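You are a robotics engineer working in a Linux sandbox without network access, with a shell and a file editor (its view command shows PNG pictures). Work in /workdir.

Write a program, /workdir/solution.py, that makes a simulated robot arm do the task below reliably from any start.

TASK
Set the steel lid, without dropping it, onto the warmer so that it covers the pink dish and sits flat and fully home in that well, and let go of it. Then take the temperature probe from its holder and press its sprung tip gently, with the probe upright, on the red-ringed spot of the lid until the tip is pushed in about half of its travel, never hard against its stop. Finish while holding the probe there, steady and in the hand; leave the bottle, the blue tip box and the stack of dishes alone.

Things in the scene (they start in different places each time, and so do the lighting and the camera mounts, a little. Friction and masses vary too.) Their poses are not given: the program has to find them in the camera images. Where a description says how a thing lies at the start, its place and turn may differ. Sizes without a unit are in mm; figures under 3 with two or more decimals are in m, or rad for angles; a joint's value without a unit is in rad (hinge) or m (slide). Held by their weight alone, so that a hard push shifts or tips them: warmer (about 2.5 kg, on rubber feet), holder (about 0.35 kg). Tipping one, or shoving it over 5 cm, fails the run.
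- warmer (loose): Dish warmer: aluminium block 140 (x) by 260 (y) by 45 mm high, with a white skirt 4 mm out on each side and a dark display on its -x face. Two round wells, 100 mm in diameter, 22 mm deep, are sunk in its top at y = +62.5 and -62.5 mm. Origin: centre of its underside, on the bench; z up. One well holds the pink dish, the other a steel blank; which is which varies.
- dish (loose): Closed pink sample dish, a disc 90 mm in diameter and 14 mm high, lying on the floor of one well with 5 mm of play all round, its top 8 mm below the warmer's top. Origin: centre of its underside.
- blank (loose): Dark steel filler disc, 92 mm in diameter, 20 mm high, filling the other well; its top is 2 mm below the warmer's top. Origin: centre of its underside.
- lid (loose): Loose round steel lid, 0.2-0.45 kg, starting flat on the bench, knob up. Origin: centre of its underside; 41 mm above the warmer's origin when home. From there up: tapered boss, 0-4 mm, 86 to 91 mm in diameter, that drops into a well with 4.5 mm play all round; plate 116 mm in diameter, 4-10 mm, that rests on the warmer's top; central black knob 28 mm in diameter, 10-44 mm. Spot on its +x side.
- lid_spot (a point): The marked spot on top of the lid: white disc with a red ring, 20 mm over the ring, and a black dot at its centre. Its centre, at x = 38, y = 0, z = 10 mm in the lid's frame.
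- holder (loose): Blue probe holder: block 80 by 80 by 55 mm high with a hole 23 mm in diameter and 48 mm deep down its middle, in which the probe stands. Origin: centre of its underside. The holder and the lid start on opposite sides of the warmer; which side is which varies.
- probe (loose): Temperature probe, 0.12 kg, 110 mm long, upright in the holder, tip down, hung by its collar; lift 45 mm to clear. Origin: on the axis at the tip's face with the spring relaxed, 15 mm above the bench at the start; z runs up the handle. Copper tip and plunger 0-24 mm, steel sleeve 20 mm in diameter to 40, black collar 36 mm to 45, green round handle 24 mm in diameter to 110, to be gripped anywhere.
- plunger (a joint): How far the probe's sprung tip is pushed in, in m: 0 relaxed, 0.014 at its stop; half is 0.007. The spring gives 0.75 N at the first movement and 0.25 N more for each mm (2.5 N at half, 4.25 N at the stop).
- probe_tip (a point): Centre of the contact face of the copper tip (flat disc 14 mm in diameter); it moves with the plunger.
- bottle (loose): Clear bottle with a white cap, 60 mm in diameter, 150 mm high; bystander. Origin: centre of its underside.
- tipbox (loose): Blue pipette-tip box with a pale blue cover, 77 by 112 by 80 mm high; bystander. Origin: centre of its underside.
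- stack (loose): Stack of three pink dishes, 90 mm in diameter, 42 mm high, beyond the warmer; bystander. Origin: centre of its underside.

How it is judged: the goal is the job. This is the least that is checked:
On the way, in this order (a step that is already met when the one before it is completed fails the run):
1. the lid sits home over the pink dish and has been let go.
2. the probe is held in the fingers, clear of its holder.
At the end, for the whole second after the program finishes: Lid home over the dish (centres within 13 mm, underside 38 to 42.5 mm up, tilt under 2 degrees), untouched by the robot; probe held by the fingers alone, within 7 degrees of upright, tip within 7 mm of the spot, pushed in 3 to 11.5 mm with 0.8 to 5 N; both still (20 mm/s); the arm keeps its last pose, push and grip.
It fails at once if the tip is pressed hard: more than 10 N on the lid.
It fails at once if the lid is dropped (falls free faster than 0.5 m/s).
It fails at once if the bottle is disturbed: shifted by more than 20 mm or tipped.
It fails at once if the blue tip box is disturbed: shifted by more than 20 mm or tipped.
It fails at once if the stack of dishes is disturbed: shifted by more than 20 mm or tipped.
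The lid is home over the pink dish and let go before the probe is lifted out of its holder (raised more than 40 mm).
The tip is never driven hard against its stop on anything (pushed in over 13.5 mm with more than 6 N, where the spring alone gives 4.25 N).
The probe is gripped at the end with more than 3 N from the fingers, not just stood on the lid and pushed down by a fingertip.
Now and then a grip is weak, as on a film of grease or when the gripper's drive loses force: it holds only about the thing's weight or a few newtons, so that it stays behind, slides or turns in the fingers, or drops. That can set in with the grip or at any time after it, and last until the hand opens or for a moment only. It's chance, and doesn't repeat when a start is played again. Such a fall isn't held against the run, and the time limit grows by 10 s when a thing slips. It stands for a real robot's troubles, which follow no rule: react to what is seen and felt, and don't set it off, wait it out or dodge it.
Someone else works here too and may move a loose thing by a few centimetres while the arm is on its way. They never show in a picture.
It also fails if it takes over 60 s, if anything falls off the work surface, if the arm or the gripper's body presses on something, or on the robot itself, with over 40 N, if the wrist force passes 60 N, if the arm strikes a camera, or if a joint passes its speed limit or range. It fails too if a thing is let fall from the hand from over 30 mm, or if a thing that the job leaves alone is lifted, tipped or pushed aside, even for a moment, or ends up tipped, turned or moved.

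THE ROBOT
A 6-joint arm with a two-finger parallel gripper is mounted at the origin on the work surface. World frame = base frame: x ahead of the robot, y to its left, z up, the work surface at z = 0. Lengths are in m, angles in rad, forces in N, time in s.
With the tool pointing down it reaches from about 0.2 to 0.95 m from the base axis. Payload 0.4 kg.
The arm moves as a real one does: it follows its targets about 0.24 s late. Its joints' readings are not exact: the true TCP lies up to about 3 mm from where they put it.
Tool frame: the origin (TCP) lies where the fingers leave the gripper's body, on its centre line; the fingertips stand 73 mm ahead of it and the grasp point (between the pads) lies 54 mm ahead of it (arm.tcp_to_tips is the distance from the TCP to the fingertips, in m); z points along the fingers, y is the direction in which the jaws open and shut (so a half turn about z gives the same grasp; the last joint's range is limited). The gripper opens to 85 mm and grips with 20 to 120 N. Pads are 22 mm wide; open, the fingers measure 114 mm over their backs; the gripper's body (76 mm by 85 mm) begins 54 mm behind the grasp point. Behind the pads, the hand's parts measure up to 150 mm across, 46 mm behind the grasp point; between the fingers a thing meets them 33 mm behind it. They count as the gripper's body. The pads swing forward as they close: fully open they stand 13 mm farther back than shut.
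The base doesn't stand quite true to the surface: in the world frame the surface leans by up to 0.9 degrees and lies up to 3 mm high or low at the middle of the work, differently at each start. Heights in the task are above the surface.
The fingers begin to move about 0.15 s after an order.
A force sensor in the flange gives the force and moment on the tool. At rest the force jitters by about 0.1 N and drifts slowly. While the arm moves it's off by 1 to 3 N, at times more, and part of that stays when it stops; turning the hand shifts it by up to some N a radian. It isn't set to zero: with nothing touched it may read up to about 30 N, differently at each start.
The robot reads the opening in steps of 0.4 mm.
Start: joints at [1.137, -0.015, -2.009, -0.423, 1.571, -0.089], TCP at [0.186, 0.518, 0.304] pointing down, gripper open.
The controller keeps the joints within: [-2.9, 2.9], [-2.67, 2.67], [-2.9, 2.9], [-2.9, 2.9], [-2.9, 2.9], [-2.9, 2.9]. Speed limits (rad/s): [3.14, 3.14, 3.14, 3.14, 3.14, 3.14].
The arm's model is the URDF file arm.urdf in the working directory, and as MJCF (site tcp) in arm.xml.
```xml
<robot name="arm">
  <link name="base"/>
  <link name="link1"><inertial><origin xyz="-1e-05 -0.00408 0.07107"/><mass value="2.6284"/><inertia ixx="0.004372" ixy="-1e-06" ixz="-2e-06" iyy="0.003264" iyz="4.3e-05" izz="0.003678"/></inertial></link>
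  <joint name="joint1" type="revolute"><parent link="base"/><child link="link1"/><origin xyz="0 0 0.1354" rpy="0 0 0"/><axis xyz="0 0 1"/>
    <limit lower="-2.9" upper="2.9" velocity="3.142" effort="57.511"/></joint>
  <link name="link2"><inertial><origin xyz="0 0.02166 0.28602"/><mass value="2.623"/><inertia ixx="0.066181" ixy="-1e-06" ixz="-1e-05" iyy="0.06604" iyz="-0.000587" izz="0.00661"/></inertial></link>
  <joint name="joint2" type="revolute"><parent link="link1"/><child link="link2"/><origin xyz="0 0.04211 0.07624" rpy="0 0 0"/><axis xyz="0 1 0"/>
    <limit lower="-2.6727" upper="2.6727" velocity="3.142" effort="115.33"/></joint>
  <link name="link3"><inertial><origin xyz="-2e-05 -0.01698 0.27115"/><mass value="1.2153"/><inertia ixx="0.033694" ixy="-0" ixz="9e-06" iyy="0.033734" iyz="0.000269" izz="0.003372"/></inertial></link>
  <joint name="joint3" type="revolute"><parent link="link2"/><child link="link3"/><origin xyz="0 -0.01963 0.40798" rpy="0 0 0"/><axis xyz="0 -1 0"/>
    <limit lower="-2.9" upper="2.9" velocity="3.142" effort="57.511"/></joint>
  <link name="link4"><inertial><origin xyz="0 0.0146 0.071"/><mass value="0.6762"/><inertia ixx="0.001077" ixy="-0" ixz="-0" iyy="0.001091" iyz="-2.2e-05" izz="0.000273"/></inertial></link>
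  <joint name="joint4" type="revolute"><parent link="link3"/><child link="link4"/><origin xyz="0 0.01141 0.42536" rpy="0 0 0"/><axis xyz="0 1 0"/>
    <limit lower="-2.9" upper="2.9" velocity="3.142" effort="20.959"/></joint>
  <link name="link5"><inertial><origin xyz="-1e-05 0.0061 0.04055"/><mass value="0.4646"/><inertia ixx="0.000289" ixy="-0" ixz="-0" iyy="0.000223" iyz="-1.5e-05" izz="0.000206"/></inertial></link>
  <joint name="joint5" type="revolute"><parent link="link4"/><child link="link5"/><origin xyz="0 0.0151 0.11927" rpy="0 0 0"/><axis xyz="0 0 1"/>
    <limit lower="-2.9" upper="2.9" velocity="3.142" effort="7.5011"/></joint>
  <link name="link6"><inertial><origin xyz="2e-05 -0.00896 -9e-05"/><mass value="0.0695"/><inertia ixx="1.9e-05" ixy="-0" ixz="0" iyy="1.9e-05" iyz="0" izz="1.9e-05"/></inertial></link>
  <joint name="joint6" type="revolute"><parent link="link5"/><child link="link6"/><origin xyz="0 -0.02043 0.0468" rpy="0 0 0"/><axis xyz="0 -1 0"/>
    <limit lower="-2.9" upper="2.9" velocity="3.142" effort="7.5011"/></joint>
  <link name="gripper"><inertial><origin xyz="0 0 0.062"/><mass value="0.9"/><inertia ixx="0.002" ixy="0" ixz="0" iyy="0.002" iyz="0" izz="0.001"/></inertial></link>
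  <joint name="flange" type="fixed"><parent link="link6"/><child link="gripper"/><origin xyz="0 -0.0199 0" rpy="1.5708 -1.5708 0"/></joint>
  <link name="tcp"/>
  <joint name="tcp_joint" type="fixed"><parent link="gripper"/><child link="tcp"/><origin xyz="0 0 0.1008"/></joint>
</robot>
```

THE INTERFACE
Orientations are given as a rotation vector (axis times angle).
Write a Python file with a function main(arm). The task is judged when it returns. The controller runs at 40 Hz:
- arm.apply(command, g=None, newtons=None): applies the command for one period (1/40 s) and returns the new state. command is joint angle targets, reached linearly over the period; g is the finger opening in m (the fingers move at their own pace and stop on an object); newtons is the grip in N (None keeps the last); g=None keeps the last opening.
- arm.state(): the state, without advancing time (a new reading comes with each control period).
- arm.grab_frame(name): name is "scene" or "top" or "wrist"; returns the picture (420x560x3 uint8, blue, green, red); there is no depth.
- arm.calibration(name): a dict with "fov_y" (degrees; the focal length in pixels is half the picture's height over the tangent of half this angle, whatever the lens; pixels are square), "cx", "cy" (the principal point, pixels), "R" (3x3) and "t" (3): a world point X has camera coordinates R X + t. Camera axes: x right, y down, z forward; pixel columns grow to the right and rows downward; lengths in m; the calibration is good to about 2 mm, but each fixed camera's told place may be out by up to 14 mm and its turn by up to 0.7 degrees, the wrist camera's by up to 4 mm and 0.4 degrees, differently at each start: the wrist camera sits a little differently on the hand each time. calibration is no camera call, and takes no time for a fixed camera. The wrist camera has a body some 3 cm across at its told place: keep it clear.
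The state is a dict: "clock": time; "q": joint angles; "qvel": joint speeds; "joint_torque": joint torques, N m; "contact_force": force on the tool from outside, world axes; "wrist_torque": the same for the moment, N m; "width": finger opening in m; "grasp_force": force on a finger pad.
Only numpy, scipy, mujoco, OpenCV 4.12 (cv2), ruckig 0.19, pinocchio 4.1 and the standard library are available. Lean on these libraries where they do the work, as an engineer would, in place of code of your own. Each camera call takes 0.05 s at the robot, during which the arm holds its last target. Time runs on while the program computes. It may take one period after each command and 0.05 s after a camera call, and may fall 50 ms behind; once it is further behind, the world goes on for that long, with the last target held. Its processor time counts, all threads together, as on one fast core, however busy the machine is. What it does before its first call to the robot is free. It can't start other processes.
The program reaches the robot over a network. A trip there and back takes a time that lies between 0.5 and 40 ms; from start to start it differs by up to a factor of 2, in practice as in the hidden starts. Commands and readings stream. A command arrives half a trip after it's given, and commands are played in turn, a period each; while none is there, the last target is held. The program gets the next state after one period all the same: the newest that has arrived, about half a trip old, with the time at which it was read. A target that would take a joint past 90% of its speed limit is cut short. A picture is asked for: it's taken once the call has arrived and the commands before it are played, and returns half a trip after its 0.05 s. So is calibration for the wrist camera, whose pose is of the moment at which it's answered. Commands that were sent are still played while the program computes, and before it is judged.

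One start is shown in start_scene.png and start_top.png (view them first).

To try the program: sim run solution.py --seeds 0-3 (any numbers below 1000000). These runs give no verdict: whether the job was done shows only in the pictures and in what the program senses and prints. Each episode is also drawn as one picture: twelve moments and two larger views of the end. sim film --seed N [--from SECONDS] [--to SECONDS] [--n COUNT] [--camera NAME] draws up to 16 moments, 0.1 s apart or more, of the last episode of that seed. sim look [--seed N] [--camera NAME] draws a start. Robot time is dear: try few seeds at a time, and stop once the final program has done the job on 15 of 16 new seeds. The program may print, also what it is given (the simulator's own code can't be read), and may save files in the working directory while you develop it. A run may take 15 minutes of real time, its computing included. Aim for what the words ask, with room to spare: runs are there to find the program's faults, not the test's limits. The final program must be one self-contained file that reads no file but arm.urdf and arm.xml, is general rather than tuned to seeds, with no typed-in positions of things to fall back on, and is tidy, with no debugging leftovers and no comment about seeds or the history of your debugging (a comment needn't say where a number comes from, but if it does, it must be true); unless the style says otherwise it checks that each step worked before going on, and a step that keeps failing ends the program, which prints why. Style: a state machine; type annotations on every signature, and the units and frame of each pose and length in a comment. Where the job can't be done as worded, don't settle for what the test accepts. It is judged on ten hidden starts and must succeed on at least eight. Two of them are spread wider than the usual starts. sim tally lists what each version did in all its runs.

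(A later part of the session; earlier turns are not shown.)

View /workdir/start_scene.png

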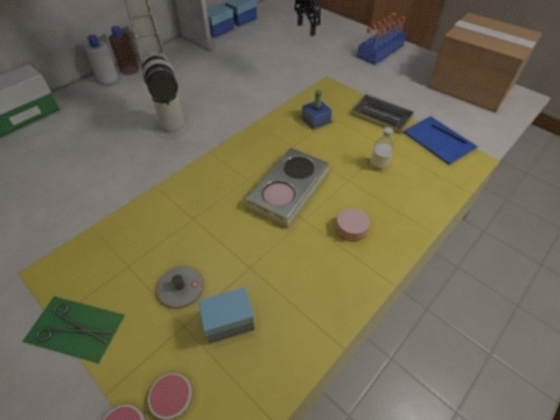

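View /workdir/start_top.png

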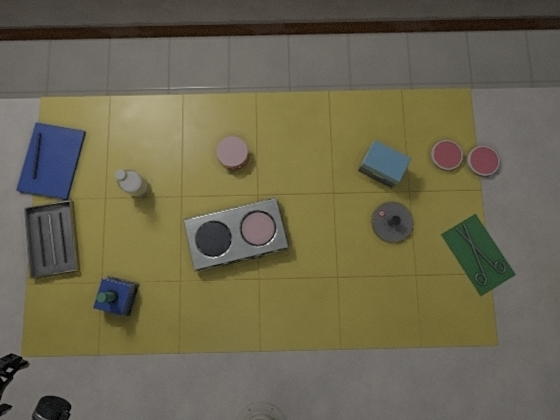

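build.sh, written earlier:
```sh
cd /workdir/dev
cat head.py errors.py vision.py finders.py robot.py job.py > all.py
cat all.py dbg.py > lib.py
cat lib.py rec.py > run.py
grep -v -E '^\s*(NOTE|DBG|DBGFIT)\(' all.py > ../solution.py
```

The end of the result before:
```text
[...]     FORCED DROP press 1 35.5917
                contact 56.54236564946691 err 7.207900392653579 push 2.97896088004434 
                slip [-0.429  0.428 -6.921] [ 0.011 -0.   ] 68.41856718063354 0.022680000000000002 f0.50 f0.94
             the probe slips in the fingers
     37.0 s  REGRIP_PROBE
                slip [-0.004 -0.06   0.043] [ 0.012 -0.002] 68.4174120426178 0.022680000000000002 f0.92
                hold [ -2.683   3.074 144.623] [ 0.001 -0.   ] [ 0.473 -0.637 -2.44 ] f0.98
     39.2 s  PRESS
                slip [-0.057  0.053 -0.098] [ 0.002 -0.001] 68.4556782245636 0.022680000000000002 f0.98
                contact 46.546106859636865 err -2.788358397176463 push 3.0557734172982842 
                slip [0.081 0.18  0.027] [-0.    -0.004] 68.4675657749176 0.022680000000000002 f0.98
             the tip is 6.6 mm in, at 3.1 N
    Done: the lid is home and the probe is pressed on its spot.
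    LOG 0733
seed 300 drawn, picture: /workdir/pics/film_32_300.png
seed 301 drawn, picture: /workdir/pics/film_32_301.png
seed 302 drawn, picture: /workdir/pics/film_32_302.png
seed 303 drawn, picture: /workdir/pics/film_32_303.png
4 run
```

```bash
cd /workdir; cat > dev/t10.py <<'E'
from ld import *
ims=[]
for tag,ts,ih in (('1341',(26.8,29.3,30.3),(-.001,.003,.141)),('9010',(32.4,34.7),(-.001,.001,.1427)),('5208',(27.8,),(-.001,.001,.14)),('6138',(21.9,),(0,.001,.141))):
    G=Log(tag); F=G.L['F']
    for t0 in ts:
        i=int(np.argmin([abs(f[2]['clock']-t0) for f in F])); v,t=G.V(i)
        e=Pose(t.point(ih),turn(np.arctan2(t.rot[1,0],t.rot[0,0])*UP)); p=locate_probe(v,e,.088,IN_FINGERS); NOTE(tag,p and (p.p-e.p)*1e3); G.show(235,205,160,3,1)
    ims+=G.ims
G=Log('9010'); F=G.L['F']; i=int(np.argmin([abs(f[2]['clock']-16.2) for f in F])); v,t=G.V(i); T('lid',lambda:locate_lid(v,np.array([.546,.057,0]),.15)); G.show(150,30,240,2,1); ims+=G.ims
sheet(ims,4,'dev/m0.png')
E
python dev/t10.py
```

View /workdir/dev/m0.png

```text
            1341 [ 3.083 -0.499 -0.808] f0.79 f0.79
            1341 [ 0.647 -0.004 -0.29 ] f0.48 f0.48
            1341 [-0.02  -0.128 -0.092] f0.54 f0.54
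            9010 [-0.472  1.656 -0.612] f0.81
            9010 [-2.595  0.317 -0.106] f0.58 f0.52
            5208 [0.337 0.457 0.007] f0.62 f0.62
            6138 [-0.714  0.111 -0.605] f0.54 f0.54
            lid (array([545.679,  55.687,  41.264]), array([0.312, 0.267])) 74ms 0.41 0.29 f0.17 f0.38 f0.27 f0.33 f0.27 f0.33 f0.77 f0.50 f0.80 f0.70
```

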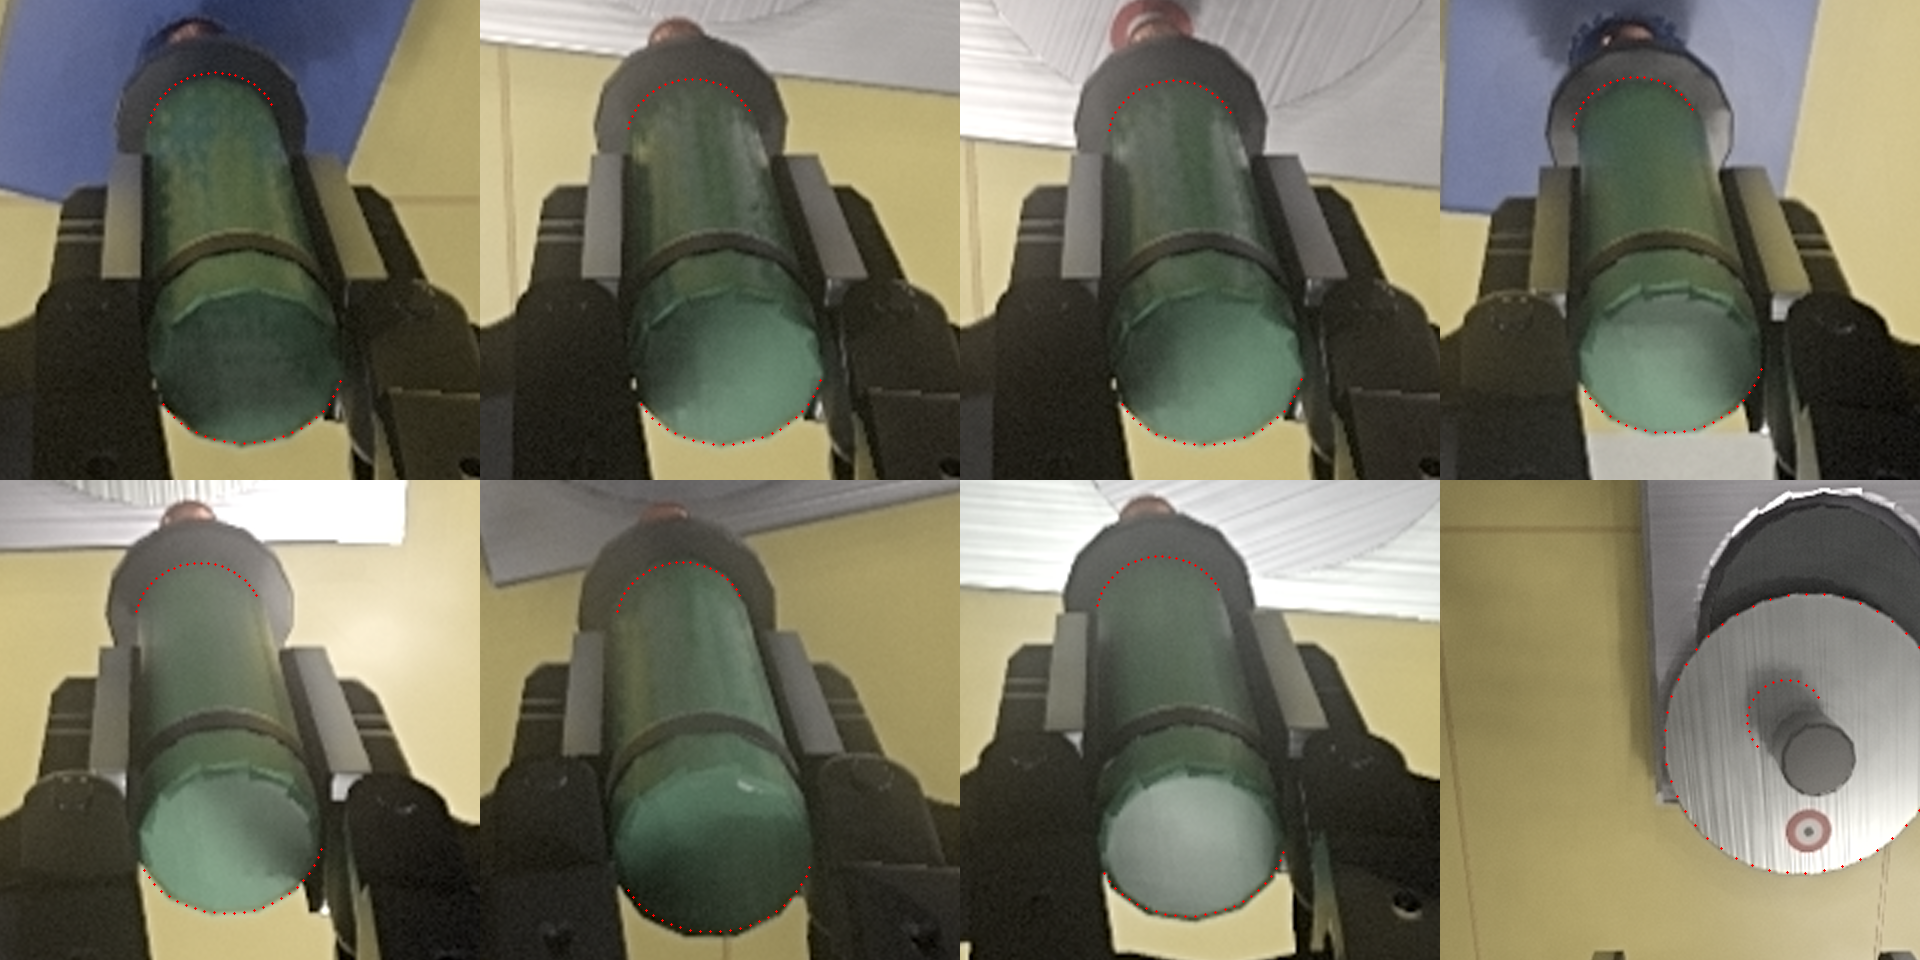

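```bash
cd /workdir; python - <<'E'
import sys; sys.path.insert(0,'dev')
from sub import *
sub('dev/finders.py',('''        if other_support > max(support + 0.1, 0.6):
            values, support = other, other_support
    return Pose(values''','''        plate_top = other[:3] + turn(np.r_[other[3:], 0.0]) @ (LID_TOP * UP)
        values, support = best_fit([values, np.r_[plate_top - LID_TOP * UP, 0.0, 0.0]], 0.01)
        if other_support > max(support + 0.08, 0.6):
            values, support = other, other_support
    return Pose(values'''),("return pose(values) if support > 0.42","return pose(values) if support > 0.38"))
cut('dev/job.py','    def probe_slip','    def find_probe','''    def probe_slipped(self, view: View, tool: Pose) -> bool:
        """Whether the probe is seen to have slid or turned in the hand; if so its pose is updated."""
        self.check_probe_held()
        expected = tool @ self.probe_in_hand
        freedom = IN_SLANTED_FINGERS if self.slanted else IN_FINGERS
        probe = locate_probe(view, expected, self.grip_height(), freedom)
        NOTE('slip',probe and ((probe.p-expected.p)*1e3,probe.rot[:2,2]),self.robot.state['grasp_force'],self.robot.state['width'])
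        if probe is None:
            return False
        moved = expected.inverse().point(probe.p)
        if abs(moved[2]) < 0.0016 and abs(moved[0]) < 0.005:        # what glare does to the fit
            return False
        self.probe_in_hand = tool.inverse() @ probe
        return True

''')
sub('dev/job.py',("if self.probe_slip(*robot.look()) < 0.003 and","if not self.probe_slipped(*robot.look()) and"),
("if self.probe_slip(view, tool) > 0.0015 or","if self.probe_slipped(view, tool) or"),
('''        self.probe_slip(view, tool)
        if not self.slanted and self.warmer_moved(view):
            raise Retry("the warmer has moved", State.AIM_PROBE)
        robot.move(self.tip_at(hover, self.yaw), 0.03, 0.8)
''','''        if self.probe_slipped(view, tool):
            robot.move(self.tip_at(hover, self.yaw), 0.05, 0.8)
            robot.settle()
        if not self.slanted and self.warmer_moved(view):
            raise Retry("the warmer has moved", State.AIM_PROBE)
'''),
("self.probe_slip(view, tool)","self.probe_slipped(view, tool)"),
('''        moved = gap(spot, self.spot)
        self.spot = spot - tip_error(view, tool.point(self.probe_in_hand.p))
''','''        aimed, self.spot = self.spot, spot - tip_error(view, tool.point(self.probe_in_hand.p))
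'''),("        if moved > 0.01:","        if gap(aimed, self.spot) > 0.014:"),
("if gap(before, middle) < 0.006 and","if gap(before, middle) < 0.01 and"),
("        robot.move(self.knob_grasp(self.lid, self.yaw).shifted","        robot.move(self.knob_grasp(self.lid, self.yaw).shifted"),
('''        if robot.move(grasp.shifted(lift * UP), 0.25, 1.0, robot.empty):
            robot.move(self.lid_at(self.lid.p + lift * UP, self.yaw), 0.25, 1.0)
''','''        if robot.move(grasp.shifted(lift * UP), 0.25, 1.0, robot.empty):
            robot.move(self.lid_at(self.lid.p + lift * UP, self.yaw), 0.25, 1.0)    # level it
'''))
E
cat > dev/drop3.py <<'E'

# development only: let go of the lid with its centre just outside the warmer
_c=Job.carry_lid; _done=[]
def carry_lid(self):
    if _done: return _c(self)
    _done.append(1); L=self.layout; r=self.robot
    along=(L.well-L.blank)/gap(L.well,L.blank); out=np.cross(UP,along); out*=-np.sign(out[0])
    k=int(abs(L.tipbox[0])*250)%2
    p=(L.well+L.blank)/2+out*(.07+(.015,.035)[k]); p[2]=LID_CARRY
    r.move(self.lid_at(p,self.yaw),.4,1.); r.settle(); print('FORCED DROP',k); r.fingers(.04); r.fingers(0.)
    self.set_lid_down(); raise Retry('the lid has fallen',State.FIND_LID)
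Job.carry_lid=carry_lid
E
sh dev/build.sh; python dev/t10.py | tail -1; cat dev/lib.py dev/drop3.py dev/rec.py > dev/rundrop.py; sim run dev/rundrop.py --seeds 310-312 > dev/out2.txt; grep -v -E 'Layout|blank \[|slip|probe \[' dev/out2.txt | cut -c1-160
```

```text
            lid (array([545.13 ,  55.521,  42.118]), array([0.001, 0.   ])) 73ms 0.41 0.29 f0.17 f0.38 f0.27 f0.33 f0.27 f0.33 f0.77 f0.50 f0.80 f0.70 f0.34 f1.00
seed 310: ran (33.32 s, 0.1 s of it while the program computed)
  peaks (forces smoothed over 0.04 s; joint_speed as a share of its limit): {'wrist_N': 5.41, 'joint_speed': 0.34}
  printed:
      0.0 s  SURVEY
      0.0 s  FIND_LID
                lid [475.177 229.093  -8.14 ] [0.007 0.002] 0.96 0.61 f1.00
      1.9 s  GRASP_LID
                lid [474.957 228.706  -7.196] [0.012 0.003] 0.88 0.66 f0.94
                held lid [ 0.506  0.261 -0.275] 69.06956791877747 0.02628 f0.91
      6.1 s  CARRY_LID
    FORCED DROP 1
             the lid has fallen
      9.3 s  FIND_LID
                lid [488.597 -32.604  -4.855] [0.008 0.006] 0.9 0.68 f1.00
     10.9 s  GRASP_LID
                lid [488.628 -32.623  -4.   ] [0.012 0.008] 0.8 0.63 f0.92
                held lid [ 0.276  0.319 -0.136] 69.04640078544617 0.02628 f0.78
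     15.0 s  CARRY_LID
                held lid [-0.459  0.074 -0.424] 69.1187596321106 0.02628 f0.73
                well [650. -76.  45.] [636.5 -70.   45. ] [639.193 -70.     42.497] 0.41 0.67 f0.86 f0.60
     16.4 s  SEAT_LID
                touch [ 1.004 -0.245 -1.522] 69.81620192527771 
     19.8 s  CHECK_LID
                lid [641.067 -69.697  33.385] [-0.006  0.001] 0.43 0.62 f0.23 f0.81
                off [ 1.874  0.303 -9.112] 0.03697487726545437 
                spot [625.72  -34.558  46.975] 0.03834397213774569 0.03593260378644248 0.9 f1.00
     21.4 s  FIND_PROBE
     22.8 s  GRASP_PROBE
                hold [  0.34    0.307 139.057] [ 0.001 -0.004] [ 0.822 -0.247  3.385] f1.00
     26.4 s  AIM_PROBE
                spot [625.6   -35.143  46.975] 0.91 f1.00
                tip error [1.201 0.149 0.   ] f1.00
     28.4 s  PRESS
                contact 45.493478220062904 err -1.4814013784935423 push 2.4792248321767394 
             the tip is 6.6 mm in, at 2.5 N
    Done: the lid is home and the probe is pressed on its spot.
    LOG 0613
seed 311: ran (40.19 s, 0.05 s of it while the program computed)
  peaks (forces smoothed over 0.04 s; joint_speed as a share of its limit): {'wrist_N': 13.8, 'joint_speed': 0.31}
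  printed:
      0.0 s  SURVEY
      0.0 s  FIND_LID
                lid [529.259 319.328  -7.205] [0.005 0.005] 0.96 0.61 f0.98
      1.9 s  GRASP_LID
                lid [529.063 318.561  -6.647] [0.008 0.001] 0.9 0.63 f0.88
                held lid [ 0.396 -0.417 -0.458] 69.09914983436465 0.02628 f0.86
      6.0 s  CARRY_LID
    FORCED DROP 1
             the lid has fallen
      9.5 s  FIND_LID
                lid [383.196 -68.188  -5.636] [0.004 0.005] 0.89 0.49 f0.98
     11.2 s  GRASP_LID
                lid [382.944 -69.047  -4.719] [0.003 0.006] 0.79 0.43 f0.94
                held lid [ 0.008 -0.561 -0.3  ] 69.0703914547777 0.02628 f0.80
     15.3 s  CARRY_LID
                held lid [-0.53  -0.144 -0.567] 69.14413431813081 0.02628 f0.72
                well [ 542. -124.   45.] [ 531.5 -131.5   45. ] [ 532.758 -131.819   44.424] 0.38 0.77 f0.88 f0.49
     16.6 s  SEAT_LID
                touch [ 1.248 -0.46  -2.252] 70.32290814478529 
     20.2 s  CHECK_LID
                lid [ 534.833 -131.32    36.026] [-0.  0.] 0.44 0.54 f0.16 f0.81
                off [ 2.075  0.499 -8.398] 0.03817224299188589 
                spot [539.135 -93.091  48.172] 0.038470447449323944 0.03825800413116653 0.79 f1.00
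     21.8 s  FIND_PROBE
     23.2 s  GRASP_PROBE
                hold [ -0.852   0.935 141.196] [ 0.001 -0.   ] [-0.515 -1.076  1.078] f0.98
             no firm grip on the probe
     27.9 s  FIND_PROBE
     29.4 s  GRASP_PROBE
                hold [ -0.938   0.914 141.253] [ 0.001 -0.001] [-0.513 -0.877  1.023] f0.96
     33.2 s  AIM_PROBE
                spot [538.919 -93.623  48.172] 0.66 f1.00
                tip error [0.626 0.381 0.   ] f0.81
     35.3 s  PRESS
                contact 46.645319660237675 err -1.526948461029888 push 2.432964909754126 
             the tip is 6.6 mm in, at 2.4 N
    Done: the lid is home and the probe is pressed on its spot.
    LOG 6531
seed 312: ran (34.44 s, 0.12 s of it while the program computed)
  peaks (forces smoothed over 0.04 s; joint_speed as a share of its limit): {'wrist_N': 7.33, 'joint_speed': 0.4}; upsets: ['lid was moved 31 mm at 1.3 s']
  printed:
      0.0 s  SURVEY
      0.0 s  FIND_LID
                lid [340.197 397.537  -6.622] [0.007 0.002] 0.96 0.43 f0.97
      1.8 s  GRASP_LID
                lid [339.975 397.347  -5.996] [0.012 0.008] 0.77 0.42 f0.94
                held lid [ 0.659 -3.537 -0.016] 68.87401342391968 0.02628 f0.80
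      5.9 s  CARRY_LID
    FORCED DROP 0
             the lid has fallen
      9.2 s  FIND_LID
                lid [484.424  87.289  -4.898] [0.009 0.004] 0.95 0.46 f0.98
     10.8 s  GRASP_LID
                lid [484.258  87.148  -3.692] [0.013 0.008] 0.72 0.34 f0.97
                held lid [ 0.693 -3.6    0.386] 68.955237865448 0.02628 f0.86
     14.9 s  CARRY_LID
                held lid [-0.721 -0.324  1.155] 68.95075678825378 0.02628 f0.69 f0.66 f0.66 f0.64
                well [626. 104.  45.] [645.5 111.5  45. ] [647.119 111.044  45.248] 0.46 0.39 f0.72 f0.68
     16.2 s  SEAT_LID
                touch [ 1.2    0.44  -2.423] 69.74572420120239 
     19.9 s  CHECK_LID
                lid [648.97  112.219  34.37 ] [0.001 0.003] 0.43 0.46 f0.23 f0.73 f0.75 f0.23 f0.72 f0.20
                off [  1.852   1.175 -10.879] 0.03882575279544771 
                spot [614.775 128.715  48.826] 0.03796640443200202 0.03781293962939233 0.88 f1.00
     21.5 s  FIND_PROBE
     23.1 s  GRASP_PROBE
                hold [ -0.3     4.175 138.169] [ 0.004 -0.004] [ 0.988 -2.261  4.109] f0.85
     27.0 s  AIM_PROBE
                spot [614.88  128.565  48.826] 0.92 f1.00
                tip error [1.402 0.445 0.   ] f1.00
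     29.4 s  PRESS
                contact 45.507404870508154 err -3.318374332667087 push 2.1725589429898697 
             the tip is 6.5 mm in, at 2.2 N
    Done: the lid is home and the probe is pressed on its spot.
    LOG 9512
seed 310 drawn, picture: /workdir/pics/film_35_310.png
seed 311 drawn, picture: /workdir/pics/film_35_311.png
seed 312 drawn, picture: /workdir/pics/film_35_312.png
3 run
```

```bash
cd /workdir; for s in $(seq 1000 1139); do p=$(sim look --seed $s --camera top | cut -d' ' -f2); mv $p dev/looks/top_$s.png; done
cat > dev/t11.py <<'E'
from ld import *
import glob
C=pickle.load(open('dev/cal0.pkl','rb'))
for cam in ('top','scene'):
    cal=C[cam]; A=[]; bad=[]; fs=sorted(glob.glob(f'dev/looks/{cam}_*.png')); P=[]
    for f in fs:
        im=cv2.imread(f); v=View(im,cal,cal['R'],cal['t']); SC.clear()
        try: o=survey(v)
        except Retry as e: print(f,e,SC); bad.append(im); continue
        A.append(list(SC)); P.append(np.r_[o.lid[:2],o.holder[:2],o.well[:2]]); m=(o.well+o.blank)/2
        if not((o.lid[1]-m[1])*(o.holder[1]-m[1])<0 and o.bottle[1]*o.tipbox[1]<0 and o.bottle[0]>.6 and o.tipbox[0]>.6 and gap(o.holder,o.tipbox)>.085 and abs(o.holder[1])<.5) or SC[3]<.33 or SC[0]<.3:
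            print(f,'odd',SC)
            for k,p in vars(o).items():
                u=tuple(v.project(p).astype(int)); cv2.circle(im,u,3,(0,0,255),-1); cv2.putText(im,k[:3],u,0,.6,(255,255,255),1)
            bad.append(im)
    print(cam,len(A),np.min(A,0),np.median(A,0),np.min(P,0),np.max(P,0))
    if bad: sheet(bad[:12],3,f'dev/m_{cam}.png')
E
python dev/t11.py
```

```text
dev/looks/top_1013.png odd [0.26, 0.71, 0.96, 0.7, 0.79, 0.88]
dev/looks/top_1017.png odd [0.26, 0.51, 0.97, 0.63, 0.9, 0.93]
dev/looks/top_1019.png odd [0.23, 0.56, 0.98, 0.7, 0.83, 0.94]
dev/looks/top_1027.png odd [0.25, 0.58, 0.96, 0.6, 0.79, 0.88]
dev/looks/top_1059.png odd [0.24, 0.62, 0.96, 0.6, 0.78, 0.87]
dev/looks/top_25.png odd [0.34, 0.61, 0.99, 0.31, 0.76, 0.78]
top 200 [0.23 0.47 0.72 0.31 0.74 0.51] [0.71 0.73 0.95 0.75 0.81 0.9 ] [ 0.342 -0.476  0.314 -0.448  0.406 -0.228] [0.642 0.432 0.658 0.444 0.71  0.196]
dev/looks/scene_0.png odd [0.51, 0.48, 0.97, 0.56, 0.82, 0.4]
dev/looks/scene_10.png odd [0.37, 0.48, 0.65, 0.48, 0.83, 0.41]
dev/looks/scene_13.png odd [0.57, 0.61, 0.92, 0.71, 0.81, 0.23]
dev/looks/scene_17.png odd [0.13, 0.63, 0.95, 0.68, 0.82, 0.23]
dev/looks/scene_19.png odd [0.27, 0.57, 0.84, 0.38, 0.78, 0.79]
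dev/looks/scene_2.png odd [0.8, 0.68, 0.94, 0.65, 0.84, 0.37]
dev/looks/scene_22.png odd [0.69, 0.46, 0.96, 0.59, 0.85, 0.4]
scene 24 [0.13 0.23 0.43 0.37 0.78 0.23] [0.665 0.55  0.92  0.52  0.825 0.72 ] [ 0.366 -0.444  0.31  -0.42   0.398 -0.168] [0.534 0.424 0.606 0.4   0.702 0.236]
```

```bash
cd /workdir; sed -i 's/ramp(self.red, 0.06, 0.13) \* ramp(self.yellow, 0.35, 0.2)/ramp(self.red, 0.04, 0.11) * ramp(self.yellow, 0.35, 0.2)/' dev/vision.py; sh dev/build.sh; python dev/t11.py | grep -v scene; sed -n '/^# -* the job/,$p' solution.py; awk 'length>104' solution.py | wc -l; wc -l solution.py
```

```text
dev/looks/top_25.png odd [0.63, 0.61, 0.99, 0.31, 0.76, 0.78]
top 200 [0.5  0.47 0.72 0.31 0.74 0.51] [0.85 0.73 0.95 0.75 0.81 0.9 ] [ 0.342 -0.476  0.314 -0.448  0.406 -0.228] [0.642 0.432 0.658 0.444 0.71  0.196]
# ---------------------------------------------------------------------------- the job

KNOB_GRIP = 0.034               # m up the lid's axis at which the grasp point is put
HANDLE_GRIP = 0.088             # m up the probe's axis at which the grasp point is put
LID_CARRY = WARMER_TOP + 0.030  # world z (m) of the carried lid: clear even if it slides down
STAND_OFF = 0.052               # m short of the well, where the camera sees past the lid into it
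SLANT = np.pi / 4               # rad between the hand and a probe picked up lying
NARROW_OPENING = 0.040          # m between the pads when they go round a probe that lies
PRESS_DEPTH = 0.007             # m: half of the plunger's travel
PRELOAD, STIFFNESS = 0.75, 250.0        # the plunger's spring: N, N/m
MAX_TRIES = 4                   # failures of one state that end the job

# How the probe can have moved (see `locate_probe`).
STANDING = np.array([0.009, 0.009, 0.005, 0.004, 0.002])
IN_FINGERS = np.array([0.0, 0.002, 0.042, 0.02, 0.24])
IN_SLANTED_FINGERS = np.array([0.0, 0.0, 0.024, 0.0, 0.0])      # side-on, only sliding shows
JUST_RAISED = np.array([0.003, 0.0, 0.012, 0.0, 0.0])


def contact_height(heights: Array, forces: Array, expected: float) -> float:
    """World z (m) of the relaxed tip at which it met the lid, about `expected`.

    Matches the spring's step and ramp to the upward `forces` (N) read once a period at `heights`.
    The sensor's error is taken as an offset, a quick wander and jitter.
    """
    lag = PERIOD * abs(np.subtract.outer(np.arange(len(forces)), np.arange(len(forces))))
    noise = 30.0 ** 2 + 0.3 ** 2 * np.exp(-lag / 0.4) + 0.12 ** 2 * np.eye(len(forces))     # N^2
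    contacts = np.arange(heights.min(), heights.max(), 0.0001)
    depth = contacts[None, :] - heights[:, None]
    misfit = forces[:, None] - np.where(depth > 0, PRELOAD + STIFFNESS * depth, 0.0)
    cost = (misfit * np.linalg.solve(noise, misfit)).sum(axis=0) + ((contacts - expected) / 0.004) ** 2
    return float(contacts[np.argmin(cost)])


class State(Enum):
    SURVEY = auto()
    FIND_LID = auto()
    GRASP_LID = auto()
    CARRY_LID = auto()
    SEAT_LID = auto()
    CHECK_LID = auto()
    FIND_PROBE = auto()
    GRASP_PROBE = auto()
    AIM_PROBE = auto()
    PRESS = auto()
    REGRIP_PROBE = auto()
    FIND_FALLEN_PROBE = auto()
    SHIFT_FALLEN_PROBE = auto()
    RAISE_FALLEN_PROBE = auto()
    DONE = auto()


class Job:
    """The state machine: each state is the method of its name, which returns the next state."""

    layout: Layout
    lid: Pose               # world
    lid_in_hand: Array      # the lid's origin in the tool frame, m
    probe: Pose             # world, as last seen out of the hand
    probe_in_hand: Pose     # tool frame
    spot: Array             # where the probe's origin must go to be on the spot: world, m

    def __init__(self, robot: Robot) -> None:
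        self.robot = robot
        self.yaw = 0.0          # rad from world x to the camera's side of the hand
        self.slanted = False    # whether the probe is held at SLANT
        self.setbacks = 0       # states in a row that have failed

    def run(self) -> None:
        state, failures = State.SURVEY, Counter()
        while state is not State.DONE:
            print(f"{self.robot.state['clock']:5.1f} s  {state.name}")
            try:
                state = getattr(self, state.name.lower())()
                self.setbacks = 0
            except Retry as trouble:
                print(f"         {trouble}")
                failures[state] += 1
                self.setbacks += 1
                if failures[state] >= MAX_TRIES:
                    raise Abort(f"{state.name} failed {MAX_TRIES} times: {trouble}") from trouble
                state = trouble.again or state

    def survey(self) -> State:
        self.robot.tick(OPENING)
        self.layout = survey(self.robot.overview())
        return State.FIND_LID

    # -- room to move

    def posts(self, probe_in_holder: bool) -> Array:
        """The tall things on the bench, as posts (see `crowding`), the bottle first."""
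        layout = self.layout
        posts = [np.r_[layout.bottle, BOTTLE_RADIUS], np.r_[layout.tipbox, np.hypot(*TIPBOX_HALF)],
                 np.r_[layout.holder, HOLDER_HALF]]
        if probe_in_holder:
            posts.append(np.r_[layout.holder[:2], PROBE_REST + PROBE_LENGTH, COLLAR_RADIUS])
        return np.array(posts)

    def crowded(self, tool: Pose, posts: Array) -> float:
        """How far (m) the hand at `tool` reaches into the margin of `posts`."""
        balls = np.vstack([HAND, np.r_[self.robot.mount.p, CAMERA_RADIUS]])
        return crowding(np.c_[tool.point(balls[:, :3]), balls[:, 3]], posts)

    def choose_yaw(self, poses: Callable[[float], list[Pose]], posts: Array) -> None:
        """Take the yaw nearest world x at which the hand has room in all of `poses(yaw)`."""
        def cost(yaw: float) -> float:
            return max(self.crowded(pose, posts) for pose in poses(yaw)) + 0.012 * abs(yaw)

        self.yaw = float(min(np.linspace(-1.8, 1.8, 19), key=cost))

    def look_down(self, point: Array, back: float) -> View:
        """A picture of a world point from the travel height, the TCP `back` m behind it.

        After a setback the place is varied, to get out of glare.
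        """
        robot = self.robot
        rise = TRAVEL_HEIGHT - robot.target.p[2]
        if rise > 0.02:
            if robot.target.rot[2, 2] > -0.99:
                robot.move(robot.target.shifted(-0.04 * robot.target.rot[:, 2]))
            robot.move(Pose(np.r_[robot.target.p[:2], TRAVEL_HEIGHT], robot.target.rot))
        aside = 0.03 * (0, 1, -1)[self.setbacks % 3] * heading(self.yaw + np.pi / 2)
        place = np.r_[point[:2], TRAVEL_HEIGHT] - back * heading(self.yaw) + aside
        robot.move(pointing_down(place, self.yaw))
        return robot.look()[0]

    # -- the lid

    def knob_grasp(self, lid: Pose, yaw: float) -> Pose:
        """Tool pose that grips the knob of `lid`, along its axis."""
        return lid @ pointing_down((KNOB_GRIP + GRASP_DEPTH) * UP, yaw)

    def lid_at(self, origin: Array, yaw: float, back: float = 0.0) -> Pose:
        """Tool pose that holds the lid's origin `back` m behind the world point `origin`."""
        tool = pointing_down(origin - back * heading(yaw), yaw)
        return tool.shifted(-tool.rot @ self.lid_in_hand)

    def see_lid(self, view: View, within: float) -> None:
        """Update the lid's pose; a lean too small to tell from noise is taken as none."""
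        lid = needed(locate_lid(view, self.layout.lid, within), "the lid", State.FIND_LID)
        self.lid = lid if lid.rot[2, 2] < np.cos(0.05) else Pose(lid.p, np.eye(3))
        self.layout.lid = lid.p

    def lid_slip(self, view: View, tool: Pose) -> float:
        """Measure the lid in the hand again: how far (m) it has slid down."""
        expected = tool.point(self.lid_in_hand)
        origin = None if self.robot.empty() else locate_held_lid(view, expected)
        if origin is None:
            self.set_lid_down()
            raise Retry("the lid is not in the hand as it should be", State.FIND_LID)
        self.lid_in_hand = tool.inverse().point(origin)
        return float(expected[2] - origin[2])

    def set_lid_down(self) -> None:
        """Lower the lid, if it is still held, onto whatever is below, and open the hand."""
        robot, layout = self.robot, self.layout
        origin = robot.pose.point(self.lid_in_hand)
        if not robot.empty():
            on_warmer = off_warmer(origin[0], origin[1], layout.well, layout.blank) < LID_RADIUS - 0.01
            self.feel_down(origin[2] - (WARMER_TOP if on_warmer else 0.0), 3.0)
        robot.fingers(OPENING)
        layout.lid = np.r_[origin[:2], 0.0]

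    def feel_down(self, drop: float, push: float) -> bool:
        """Go down to a contact of `push` N, expected after `drop` m; false if there is none."""
        robot = self.robot
        floor = robot.target.shifted(-drop * UP)
        return ((drop > 0.008 and robot.touch(floor.shifted(0.006 * UP), 0.04, push))
                or robot.touch(floor.shifted(-0.05 * UP), 0.009, push))

    def find_lid(self) -> State:
        level = Pose(self.layout.lid, np.eye(3))
        self.choose_yaw(lambda yaw: [self.knob_grasp(level, yaw)], self.posts(True))
        self.see_lid(self.look_down(level.p, 0.035), 0.15)
        if gap(level.p, self.lid.p) > 0.07:
            raise Retry("the lid is too far to one side to be measured well")
        return State.GRASP_LID

    def grasp_lid(self) -> State:
        robot = self.robot
        aimed = self.lid.p
        self.choose_yaw(lambda yaw: [self.knob_grasp(self.lid, yaw)], self.posts(True))
        robot.move(self.knob_grasp(self.lid, self.yaw).shifted(0.055 * self.lid.rot[:, 2]))
        self.see_lid(robot.look()[0], 0.06)
        if gap(aimed, self.lid.p) > 0.006:
            raise Retry("the lid has moved")
        grasp = self.knob_grasp(self.lid, self.yaw)
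        if robot.touch(grasp, 0.12, 8.0):
            raise Retry("the fingers met something on the way to the knob", State.FIND_LID)
        robot.fingers(0.0)
        if not robot.grips(2 * KNOB_RADIUS):
            robot.fingers(OPENING)
            raise Retry("no firm grip on the knob", State.FIND_LID)
        self.lid_in_hand = grasp.inverse().point(self.lid.p)
        lift = max(LID_CARRY - self.lid.p[2], 0.03)
        if robot.move(grasp.shifted(lift * UP), 0.25, 1.0, robot.empty):
            robot.move(self.lid_at(self.lid.p + lift * UP, self.yaw), 0.25, 1.0)    # level it
        if self.lid_slip(*robot.look()) > 0.006 or not robot.grips(2 * KNOB_RADIUS):
            self.set_lid_down()
            raise Retry("the lid slips in the fingers", State.FIND_LID)
        return State.CARRY_LID

    def carry_lid(self) -> State:
        robot, layout = self.robot, self.layout
        over, posts = np.r_[layout.well[:2], LID_CARRY], self.posts(True)
        self.choose_yaw(lambda yaw: [self.lid_at(over, yaw, back) for back in (0, STAND_OFF)], posts)
        start = robot.target.point(self.lid_in_hand)
        for point in detour(start, over - STAND_OFF * heading(self.yaw), LID_RADIUS, posts):
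            if not robot.move(self.lid_at(point, self.yaw), 0.4, 1.0, robot.empty):
                self.set_lid_down()
                raise Retry("the lid has fallen", State.FIND_LID)
        view, tool = robot.look()
        self.lid_slip(view, tool)
        rough = seek_dish(Plan(view, layout.well, (0.12, 0.12), 0.0015))
        if rough is None:
            layout.well = layout.well - 0.03 * heading(self.yaw)
            raise Retry("cannot see the dish past the lid")
        moved_blank = layout.blank + (rough - layout.well) * (1, 1, 0)
        blank = locate_blank(view, moved_blank)
        if blank is None:
            layout.blank, well = moved_blank, locate_rim(view, rough, 0.004, 0.3)
        else:       # more of its rim shows, so it gives the better height
            layout.blank, well = blank, locate_rim(view, np.r_[rough[:2], blank[2]], 0.0005, 0.25)
        layout.well = rough if well is None else well
        if well is None or (well - tool.p) @ heading(self.yaw) < STAND_OFF - 0.02:
            raise Retry("too little of the well is in view")
        return State.SEAT_LID

    def warmer_moved(self, view: View) -> bool:
        """Whether the warmer has moved, going by the blank; if so the layout follows it."""
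        blank = locate_blank(view, self.layout.blank)
        if blank is None or gap(blank, self.layout.blank) < 0.006:
            return False
        self.layout.well = self.layout.well + (blank - self.layout.blank) * (1, 1, 0)
        self.layout.blank = blank
        return True

    def seat_lid(self) -> State:
        robot = self.robot
        home = self.layout.well + (LID_HOME - WARMER_TOP) * UP
        robot.move(self.lid_at(home + 0.022 * UP, self.yaw), 0.2, 0.8)
        if self.warmer_moved(robot.look()[0]):
            raise Retry("the warmer has moved", State.CARRY_LID)
        if not robot.empty() and not robot.touch(self.lid_at(home + 0.007 * UP, self.yaw), 0.05, 4.5):
            robot.touch(self.lid_at(home - 0.012 * UP, self.yaw), 0.012, 4.5)
        self.layout.lid = robot.pose.point(self.lid_in_hand)
        robot.fingers(OPENING)
        return State.CHECK_LID

    def check_lid(self) -> State:
        layout = self.layout
        view = self.look_down(layout.well, 0.025)
        felt_height = layout.lid[2]
        self.warmer_moved(view)
        self.see_lid(view, 0.08)
        if gap(self.lid.p, layout.well) > 0.0055 or self.lid.rot[2, 2] < 1.0:
            raise Retry("the lid is not home in the well", State.GRASP_LID)
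        seen_height = (self.lid.p[2] + layout.blank[2] + LID_HOME - WARMER_TOP) / 2
        height = felt_height if abs(felt_height - seen_height) < 0.005 else seen_height
        top = np.r_[self.lid.p[:2], height + LID_TOP]
        self.spot = needed(locate_spot(view, top, SPOT_OFFSET + 0.006), "the spot")
        return State.FIND_PROBE

    # -- the probe

    def bench(self) -> float:
        """World z (m) of the bench at the warmer, going by the seated lid."""
        return float(self.spot[2]) - LID_TOP - LID_HOME

    def handle_grasp(self, probe: Pose, yaw: float) -> Pose:
        """Tool pose that grips the handle of the upright `probe` from above."""
        return pointing_down(probe.point(HANDLE_GRIP * UP) + GRASP_DEPTH * UP, yaw)

    def tip_at(self, tip: Array, yaw: float) -> Pose:
        """Tool pose that holds the probe upright with its relaxed tip at a world point (m)."""
        rot = pointing_down(tip, yaw).rot
        axis = rot @ self.probe_in_hand.rot[:, 2]
        if axis[2] < np.cos(0.05):
            rot = Rotation.align_vectors([UP], [axis])[0].as_matrix() @ rot
        return Pose(tip - rot @ self.probe_in_hand.p, rot)

    def see_probe(self, view: View) -> None:
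        """Update the poses of the holder and of the probe that stands in it."""
        holder = needed(seek_holder(Plan(view, self.layout.holder, (0.14, 0.14), 0.002)),
                        "the holder", State.FIND_PROBE)
        hung = Pose(np.r_[holder[:2], self.probe.p[2]], turn(self.yaw * UP))
        self.probe = needed(locate_probe(view, hung, HANDLE_GRIP, STANDING),
                            "the probe in its holder", State.FIND_FALLEN_PROBE)
        self.layout.holder = np.r_[self.probe.p[:2], HOLDER_TOP]

    def take_hold(self, freedom: Array) -> bool:
        """Shut the fingers on the probe and measure it there; false if it is not firmly held."""
        self.robot.fingers(0.0)
        view, tool = self.robot.look()
        probe = locate_probe(view, self.probe, HANDLE_GRIP, freedom)
        if probe is None or not self.robot.grips(2 * HANDLE_RADIUS):
< truncated lines 300-317 >
...NGERS
        probe = locate_probe(view, expected, self.grip_height(), freedom)
        if probe is None:
            return False
        moved = expected.inverse().point(probe.p)
        if abs(moved[2]) < 0.0016 and abs(moved[0]) < 0.005:        # what glare does to the fit
            return False
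        self.probe_in_hand = tool.inverse() @ probe
        return True

    def find_probe(self) -> State:
        self.probe = Pose(np.r_[self.layout.holder[:2], self.bench() + PROBE_REST], np.eye(3))
        self.choose_yaw(lambda yaw: [self.handle_grasp(self.probe, yaw)], self.posts(False))
        self.see_probe(self.look_down(self.probe.p, 0.01))
        return State.GRASP_PROBE

    def grasp_probe(self) -> State:
        robot = self.robot
        aimed = self.probe.p
        robot.move(self.handle_grasp(self.probe, self.yaw).shifted(0.06 * UP))
        self.see_probe(robot.look()[0])
        if gap(aimed, self.probe.p) > 0.006:
            raise Retry("the holder has moved")
        grasp = self.handle_grasp(self.probe, self.yaw)
        if robot.touch(grasp, 0.12, 8.0):
            raise Retry("the fingers met something on the way to the handle", State.FIND_PROBE)
        self.slanted = False
        if self.take_hold(STANDING):
            robot.move(grasp.shifted(0.03 * UP), 0.2, 1.0)      # the tip is still in the hole
            if not self.probe_slipped(*robot.look()) and robot.grips(2 * HANDLE_RADIUS):
                return State.AIM_PROBE
            raised = robot.pose.point(self.probe_in_hand.p)[2] - self.probe.p[2]
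            robot.touch(robot.target.shifted(-raised * UP), 0.03, 3.0)
        robot.fingers(OPENING)
        raise Retry("no firm grip on the probe", State.FIND_PROBE)

    def aim_probe(self) -> State:
        robot = self.robot
        clear = self.spot[2] + KNOB_TOP - LID_TOP + 0.01        # world z (m) of a tip over the knob
        start = robot.target.point(self.probe_in_hand.p)
        start[2] = max(start[2], clear)
        end = np.r_[self.spot[:2], clear]
        robot.move(self.tip_at(start, self.yaw), 0.5, 1.2)
        if self.slanted:
            self.yaw = self.slanted_press_yaw()
            robot.move(self.tip_at(start, self.yaw), 0.5, 1.2)
            path = [np.r_[self.spot[:2], start[2]], end]
        else:
            self.choose_yaw(lambda yaw: [self.tip_at(self.spot, yaw)], self.posts(False))
            path = detour(start, end - 0.01 * heading(self.yaw), 0.04, self.posts(False)[:1])
        for point in path:
            robot.move(self.tip_at(point, self.yaw), 0.4, 1.2, robot.empty)
            self.check_probe_held()
        view, tool = robot.look()
        self.probe_slipped(view, tool)
        if not self.slanted:
            self.warmer_moved(view)
        spot = locate_spot(view, self.spot, 0.06)
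        if spot is None:
            self.spot = self.spot - 0.025 * heading(self.yaw)
            raise Retry("cannot see the spot past the probe")
        aimed, self.spot = self.spot, spot - tip_error(view, tool.point(self.probe_in_hand.p))
        if gap(aimed, self.spot) > 0.014:
            raise Retry("the spot has moved")
        return State.PRESS

    def press(self) -> State:
        """Feel where the tip meets the lid, and push it in from there by half of its travel."""
        robot = self.robot
        hover = self.spot + (0.013 if self.slanted else 0.009) * UP
        robot.move(self.tip_at(hover, self.yaw), 0.15, 0.8)
        view, tool = robot.look()
        if self.probe_slipped(view, tool):
            robot.move(self.tip_at(hover, self.yaw), 0.05, 0.8)
            robot.settle()
        if not self.slanted and self.warmer_moved(view):
            raise Retry("the warmer has moved", State.AIM_PROBE)
        robot.wait(0.25)
        free, trace = robot.force(10)[2], []

        def sprung() -> bool:
            trace.append((robot.pose.point(self.probe_in_hand.p)[2], robot.force(1)[2]))
            return bool(robot.force(4)[2] - free > 1.9)

        lowest = self.tip_at(self.spot - 0.014 * UP, self.yaw)
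        met = not (robot.move(lowest, 0.010, 0.5, sprung) and robot.settle(sprung))
        contact = contact_height(*np.transpose(trace), self.spot[2]) if met else self.spot[2]
        robot.move(self.tip_at(np.r_[self.spot[:2], contact - PRESS_DEPTH], self.yaw), 0.012, 0.5)
        robot.settle()
        robot.wait(0.2)
        push = robot.force(10)[2] - free
        view, tool = robot.look()
        if self.probe_slipped(view, tool) or not robot.grips(2 * HANDLE_RADIUS):
            raise Retry("the probe slips in the fingers", State.REGRIP_PROBE)
        if self.grip_height() > HANDLE_GRIP + 0.014:
            raise Retry("the probe has slid down to the fingertips", State.REGRIP_PROBE)
        if not met:
            self.spot = self.spot - 0.008 * UP
            raise Retry("the tip did not meet the lid", State.AIM_PROBE)
        aimed, ray = self.spot, self.spot - view.eye
        self.spot = aimed + ray * (contact - aimed[2]) / ray[2]
        if gap(aimed, self.spot) > 0.0025:
            robot.move(robot.target.shifted(0.012 * UP), 0.05)
            raise Retry("the lid was not at the height for which the tip was aimed")
        if abs(push - (PRELOAD + STIFFNESS * PRESS_DEPTH)) > 1.1:
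            raise Retry(f"the spring pushes back with {push:.1f} N, which is not half way")
        depth = contact - tool.point(self.probe_in_hand.p)[2]
        print(f"         the tip is {depth * 1e3:.1f} mm in, at {push:.1f} N")
        return State.DONE

    # -- a probe that slips or falls

    def regrip_probe(self) -> State:
        """Stand the probe on the spot, where its spring bears its weight, and grip it afresh."""
        robot = self.robot
        robot.move(self.tip_at(self.spot - 0.002 * UP, self.yaw), 0.03, 0.5)
        view, tool = robot.look()
        self.probe_slipped(view, tool)
        standing = tool @ self.probe_in_hand
        self.probe = Pose(np.r_[standing.p[:2], self.spot[2] - 0.002], turn(self.yaw * UP))
        robot.fingers(2 * HANDLE_RADIUS + 0.008)
        robot.move(robot.target.shifted((HANDLE_GRIP - self.grip_height()) * UP), 0.1)
        robot.settle()
        if not self.take_hold(JUST_RAISED if self.slanted else STANDING):
            raise Retry("no firm grip on the probe")
        return State.PRESS

    def floor_under(self, point: Array) -> float:
        """World z (m) of the surface below a world point: the lid, the warmer or the bench."""
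        layout = self.layout
        if gap(point, layout.well) < LID_RADIUS:
            return float(self.spot[2])
        on_warmer = off_warmer(point[0], point[1], layout.well, layout.blank) < 0
        return self.bench() + (WARMER_TOP if on_warmer else 0.0)

    def find_fallen_probe(self) -> State:
        """Look about where the probe was lost, then from straight above until it lies still."""
        robot = self.robot
        robot.fingers(OPENING)
        self.yaw = 0.0
        middle = self.probe.point(HANDLE_MIDDLE * UP)
        for _ in range(MAX_TRIES):
            view = self.look_down(middle, 0.035)
            floor = self.floor_under(middle)
            self.probe = (locate_fallen_probe(view, middle, floor)
                          or needed(locate_fallen_probe(robot.overview(), middle, floor), "the probe"))
            before, middle = middle, self.probe.point(HANDLE_MIDDLE * UP)
            if gap(before, middle) < 0.01 and self.floor_under(middle) == floor:
                break
        if self.probe.rot[2, 2] < 0.5:
            raisable = self.slanted_crowding(self.probe) < 0.012
            return State.RAISE_FALLEN_PROBE if raisable else State.SHIFT_FALLEN_PROBE
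        if gap(middle, self.layout.holder) < 0.012:
            return State.FIND_PROBE
        self.probe, self.slanted = self.probe.shifted(-0.002 * UP), False
        grasp = self.handle_grasp(self.probe, self.yaw)
        robot.move(grasp.shifted(0.06 * UP))
        if robot.touch(grasp, 0.08, 4.0) or not self.take_hold(STANDING):
            raise Retry("no firm grip on the standing probe")
        return State.AIM_PROBE

    @staticmethod
    def tip_yaw(probe: Pose) -> float:
        """Yaw (rad, world) toward which the lying probe's tip points."""
        return float(np.arctan2(-probe.rot[1, 2], -probe.rot[0, 2]))

    def lying_grasp(self, probe: Pose, yaw: float, lean: float, along: float = HANDLE_GRIP) -> Pose:
        """Tool pose `along` m up the lying probe, the fingers leaning `lean` rad toward `yaw`."""
        rot = pointing_down(probe.p, yaw).rot @ turn(np.array([0.0, lean, 0.0]))
        return Pose(probe.point(along * UP) - GRASP_DEPTH * rot[:, 2], rot)

    def slanted_crowding(self, probe: Pose) -> float:
        """How badly (m) a slanted grasp of the lying probe would be hemmed in."""
        yaw = self.tip_yaw(probe)
        sideways = abs(abs(yaw - np.arctan2(probe.p[1], probe.p[0])) - np.pi / 2) < 0.45
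        if not sideways or abs(yaw) > 2.4 or np.hypot(*probe.p[:2]) < 0.33:
            return np.inf       # the wrist would come down to the bench, or the elbow fold too far
        return self.crowded(self.lying_grasp(probe, yaw, np.pi / 2 - SLANT), self.low_posts())

    def low_posts(self) -> Array:
        """The posts that matter down at the bench: the tall things and the warmer."""
        wells = (self.layout.well, self.layout.blank)
        return np.vstack([self.posts(False)] + [np.r_[well[:2], WARMER_TOP, 0.09] for well in wells])

    def finger_room(self, grasp: Pose) -> float:
        """Room (m) between the fingertips at `grasp` and what stands above the probe's floor."""
        layout = self.layout
        corners = grasp.point([(x, side * (NARROW_OPENING / 2 + y), 0.0) for x in (-0.011, 0.011)
                               for y in (0.0, 0.013) for side in (-1, 1)])
        posts = np.vstack([self.posts(False), np.r_[self.lid.p, KNOB_RADIUS]])
        posts[2, 3] *= np.sqrt(2)       # the holder's corners
        room = (np.linalg.norm(corners[:, None, :2] - posts[:, :2], axis=-1) - posts[:, 3]).min()
        if self.probe.p[2] < self.bench() + WARMER_TOP:
            room = min(room, off_warmer(*corners.T[:2], layout.well, layout.blank).min() - 0.004)
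        return float(room)

    def reach_round(self, grasp: Pose, clearance: float) -> None:
        """Put the fingers round the lying handle, just off the surface that it lies on.

        `clearance` is how far (m) above `grasp` the fingers should meet that surface.
        """
        robot = self.robot
        robot.tick(NARROW_OPENING)
        robot.move(grasp.shifted(0.15 * UP))
        robot.move(grasp.shifted((clearance + 0.045) * UP), 0.3)
        robot.settle()
        if not self.feel_down(0.045, 4.0):
            raise Retry("the fingers found no surface", State.FIND_FALLEN_PROBE)
        robot.move(robot.target.shifted(0.004 * UP), 0.05)
        robot.settle()

    def shift_fallen_probe(self) -> State:
        """Take the lying probe from above and lay it where there is room for a slanted grasp."""
        robot = self.robot
        toward = self.tip_yaw(self.probe)
        reversed_in_hand = abs(toward) > np.pi / 2
        square = toward - np.copysign(np.pi, toward) if reversed_in_hand else toward

        def hindrance(along: float, skew: float) -> float:
            room = self.finger_room(self.lying_grasp(self.probe, square + skew, 0.0, along))
            return max(0.01 - room, 0.0) + 0.05 * abs(along - 0.07) + 0.005 * abs(skew)

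        along, skew = min(product((0.027, 0.06, 0.07, 0.085, 0.1), (0.0, -0.3, 0.3)),
                          key=lambda choice: hindrance(*choice))
        self.yaw = square + skew
        self.reach_round(self.lying_grasp(self.probe, self.yaw, 0.0, along), 0.004)
        robot.fingers(0.0)
        if not robot.grips(2 * HANDLE_RADIUS - 0.002):
            raise Retry("no firm grip on the fallen probe", State.FIND_FALLEN_PROBE)
        height = self.bench() + LYING_HEIGHT
        places = [lying_probe(reach * heading(bearing) + height * UP, bearing + side * np.pi / 2)
                  for reach in (0.34, 0.38, 0.42, 0.46) for bearing in np.linspace(-0.75, 0.75, 11)
                  for side in (-1, 1)]

        def hand_yaw(place: Pose) -> float:
            toward_tip = self.tip_yaw(place)
            return toward_tip - np.copysign(np.pi, toward_tip) if reversed_in_hand else toward_tip

        def cost(place: Pose) -> float:
            body = np.c_[place.point(np.outer((0.0, 0.05, 0.1), UP)), np.full(3, COLLAR_RADIUS)]
            squeeze = self.slanted_crowding(place) + crowding(body, self.low_posts())
            return 20 * squeeze + gap(place.p, self.probe.p) + 0.1 * abs(hand_yaw(place) - self.yaw)

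        place = min(places, key=cost)
        self.yaw = hand_yaw(place)
        release = self.lying_grasp(place, self.yaw, 0.0, along)
        robot.move(Pose(np.r_[robot.target.p[:2], TRAVEL_HEIGHT], robot.target.rot), 0.3, 1.2)
        if robot.move(Pose(np.r_[release.p[:2], TRAVEL_HEIGHT], release.rot), stop=robot.empty):
            robot.move(release.shifted(0.03 * UP), 0.4, 1.5)
            robot.settle()
            self.feel_down(0.020, 3.0)
        self.probe = place.shifted((robot.target.p - release.p) * (1, 1, 0))
        return State.FIND_FALLEN_PROBE

    def raise_fallen_probe(self) -> State:
        """Grip the lying probe at a slant, so that the hand can hold it upright."""
        robot = self.robot
        self.yaw, self.slanted = self.tip_yaw(self.probe), True
        grasp = self.lying_grasp(self.probe, self.yaw, np.pi / 2 - SLANT)
        self.reach_round(grasp, 0.004)
        lying = robot.pose.inverse() @ self.probe.shifted((robot.pose.p[2] - grasp.p[2] - 0.008) * UP)
        off_centre = lying.p[1] - self.lid_in_hand[1]           # the jaws centre it, as they did the lid
        self.probe = robot.pose @ lying.shifted(np.array([0.0, -off_centre, 0.0]))
        if not self.take_hold(JUST_RAISED):
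            raise Retry("no firm grip on the fallen probe", State.FIND_FALLEN_PROBE)
        robot.move(robot.target.shifted(0.13 * UP), 0.4, 1.5)
        return State.AIM_PROBE

    def slanted_press_yaw(self) -> float:
        """Yaw (rad) of the slanted hand that has room and sees the spot past the knob."""
        to_knob = (self.lid.p - self.spot) / SPOT_OFFSET

        def cost(yaw: float) -> float:
            hidden = heading(yaw) @ to_knob > 0.6
            return (self.crowded(self.tip_at(self.spot, yaw), self.posts(False))
                    + 0.02 * hidden + 0.002 * abs(yaw - self.yaw))

        return float(min((side * yaw for side in (-1, 1) for yaw in np.linspace(0.8, 1.8, 6)), key=cost))


def main(arm: Any) -> None:
    cv2.setNumThreads(1)
    try:
        Job(Robot(arm)).run()
        print("Done: the lid is home and the probe is pressed on its spot.")
    except Abort as reason:
        print(f"Stopped: {reason}")
3
1341 solution.py
```

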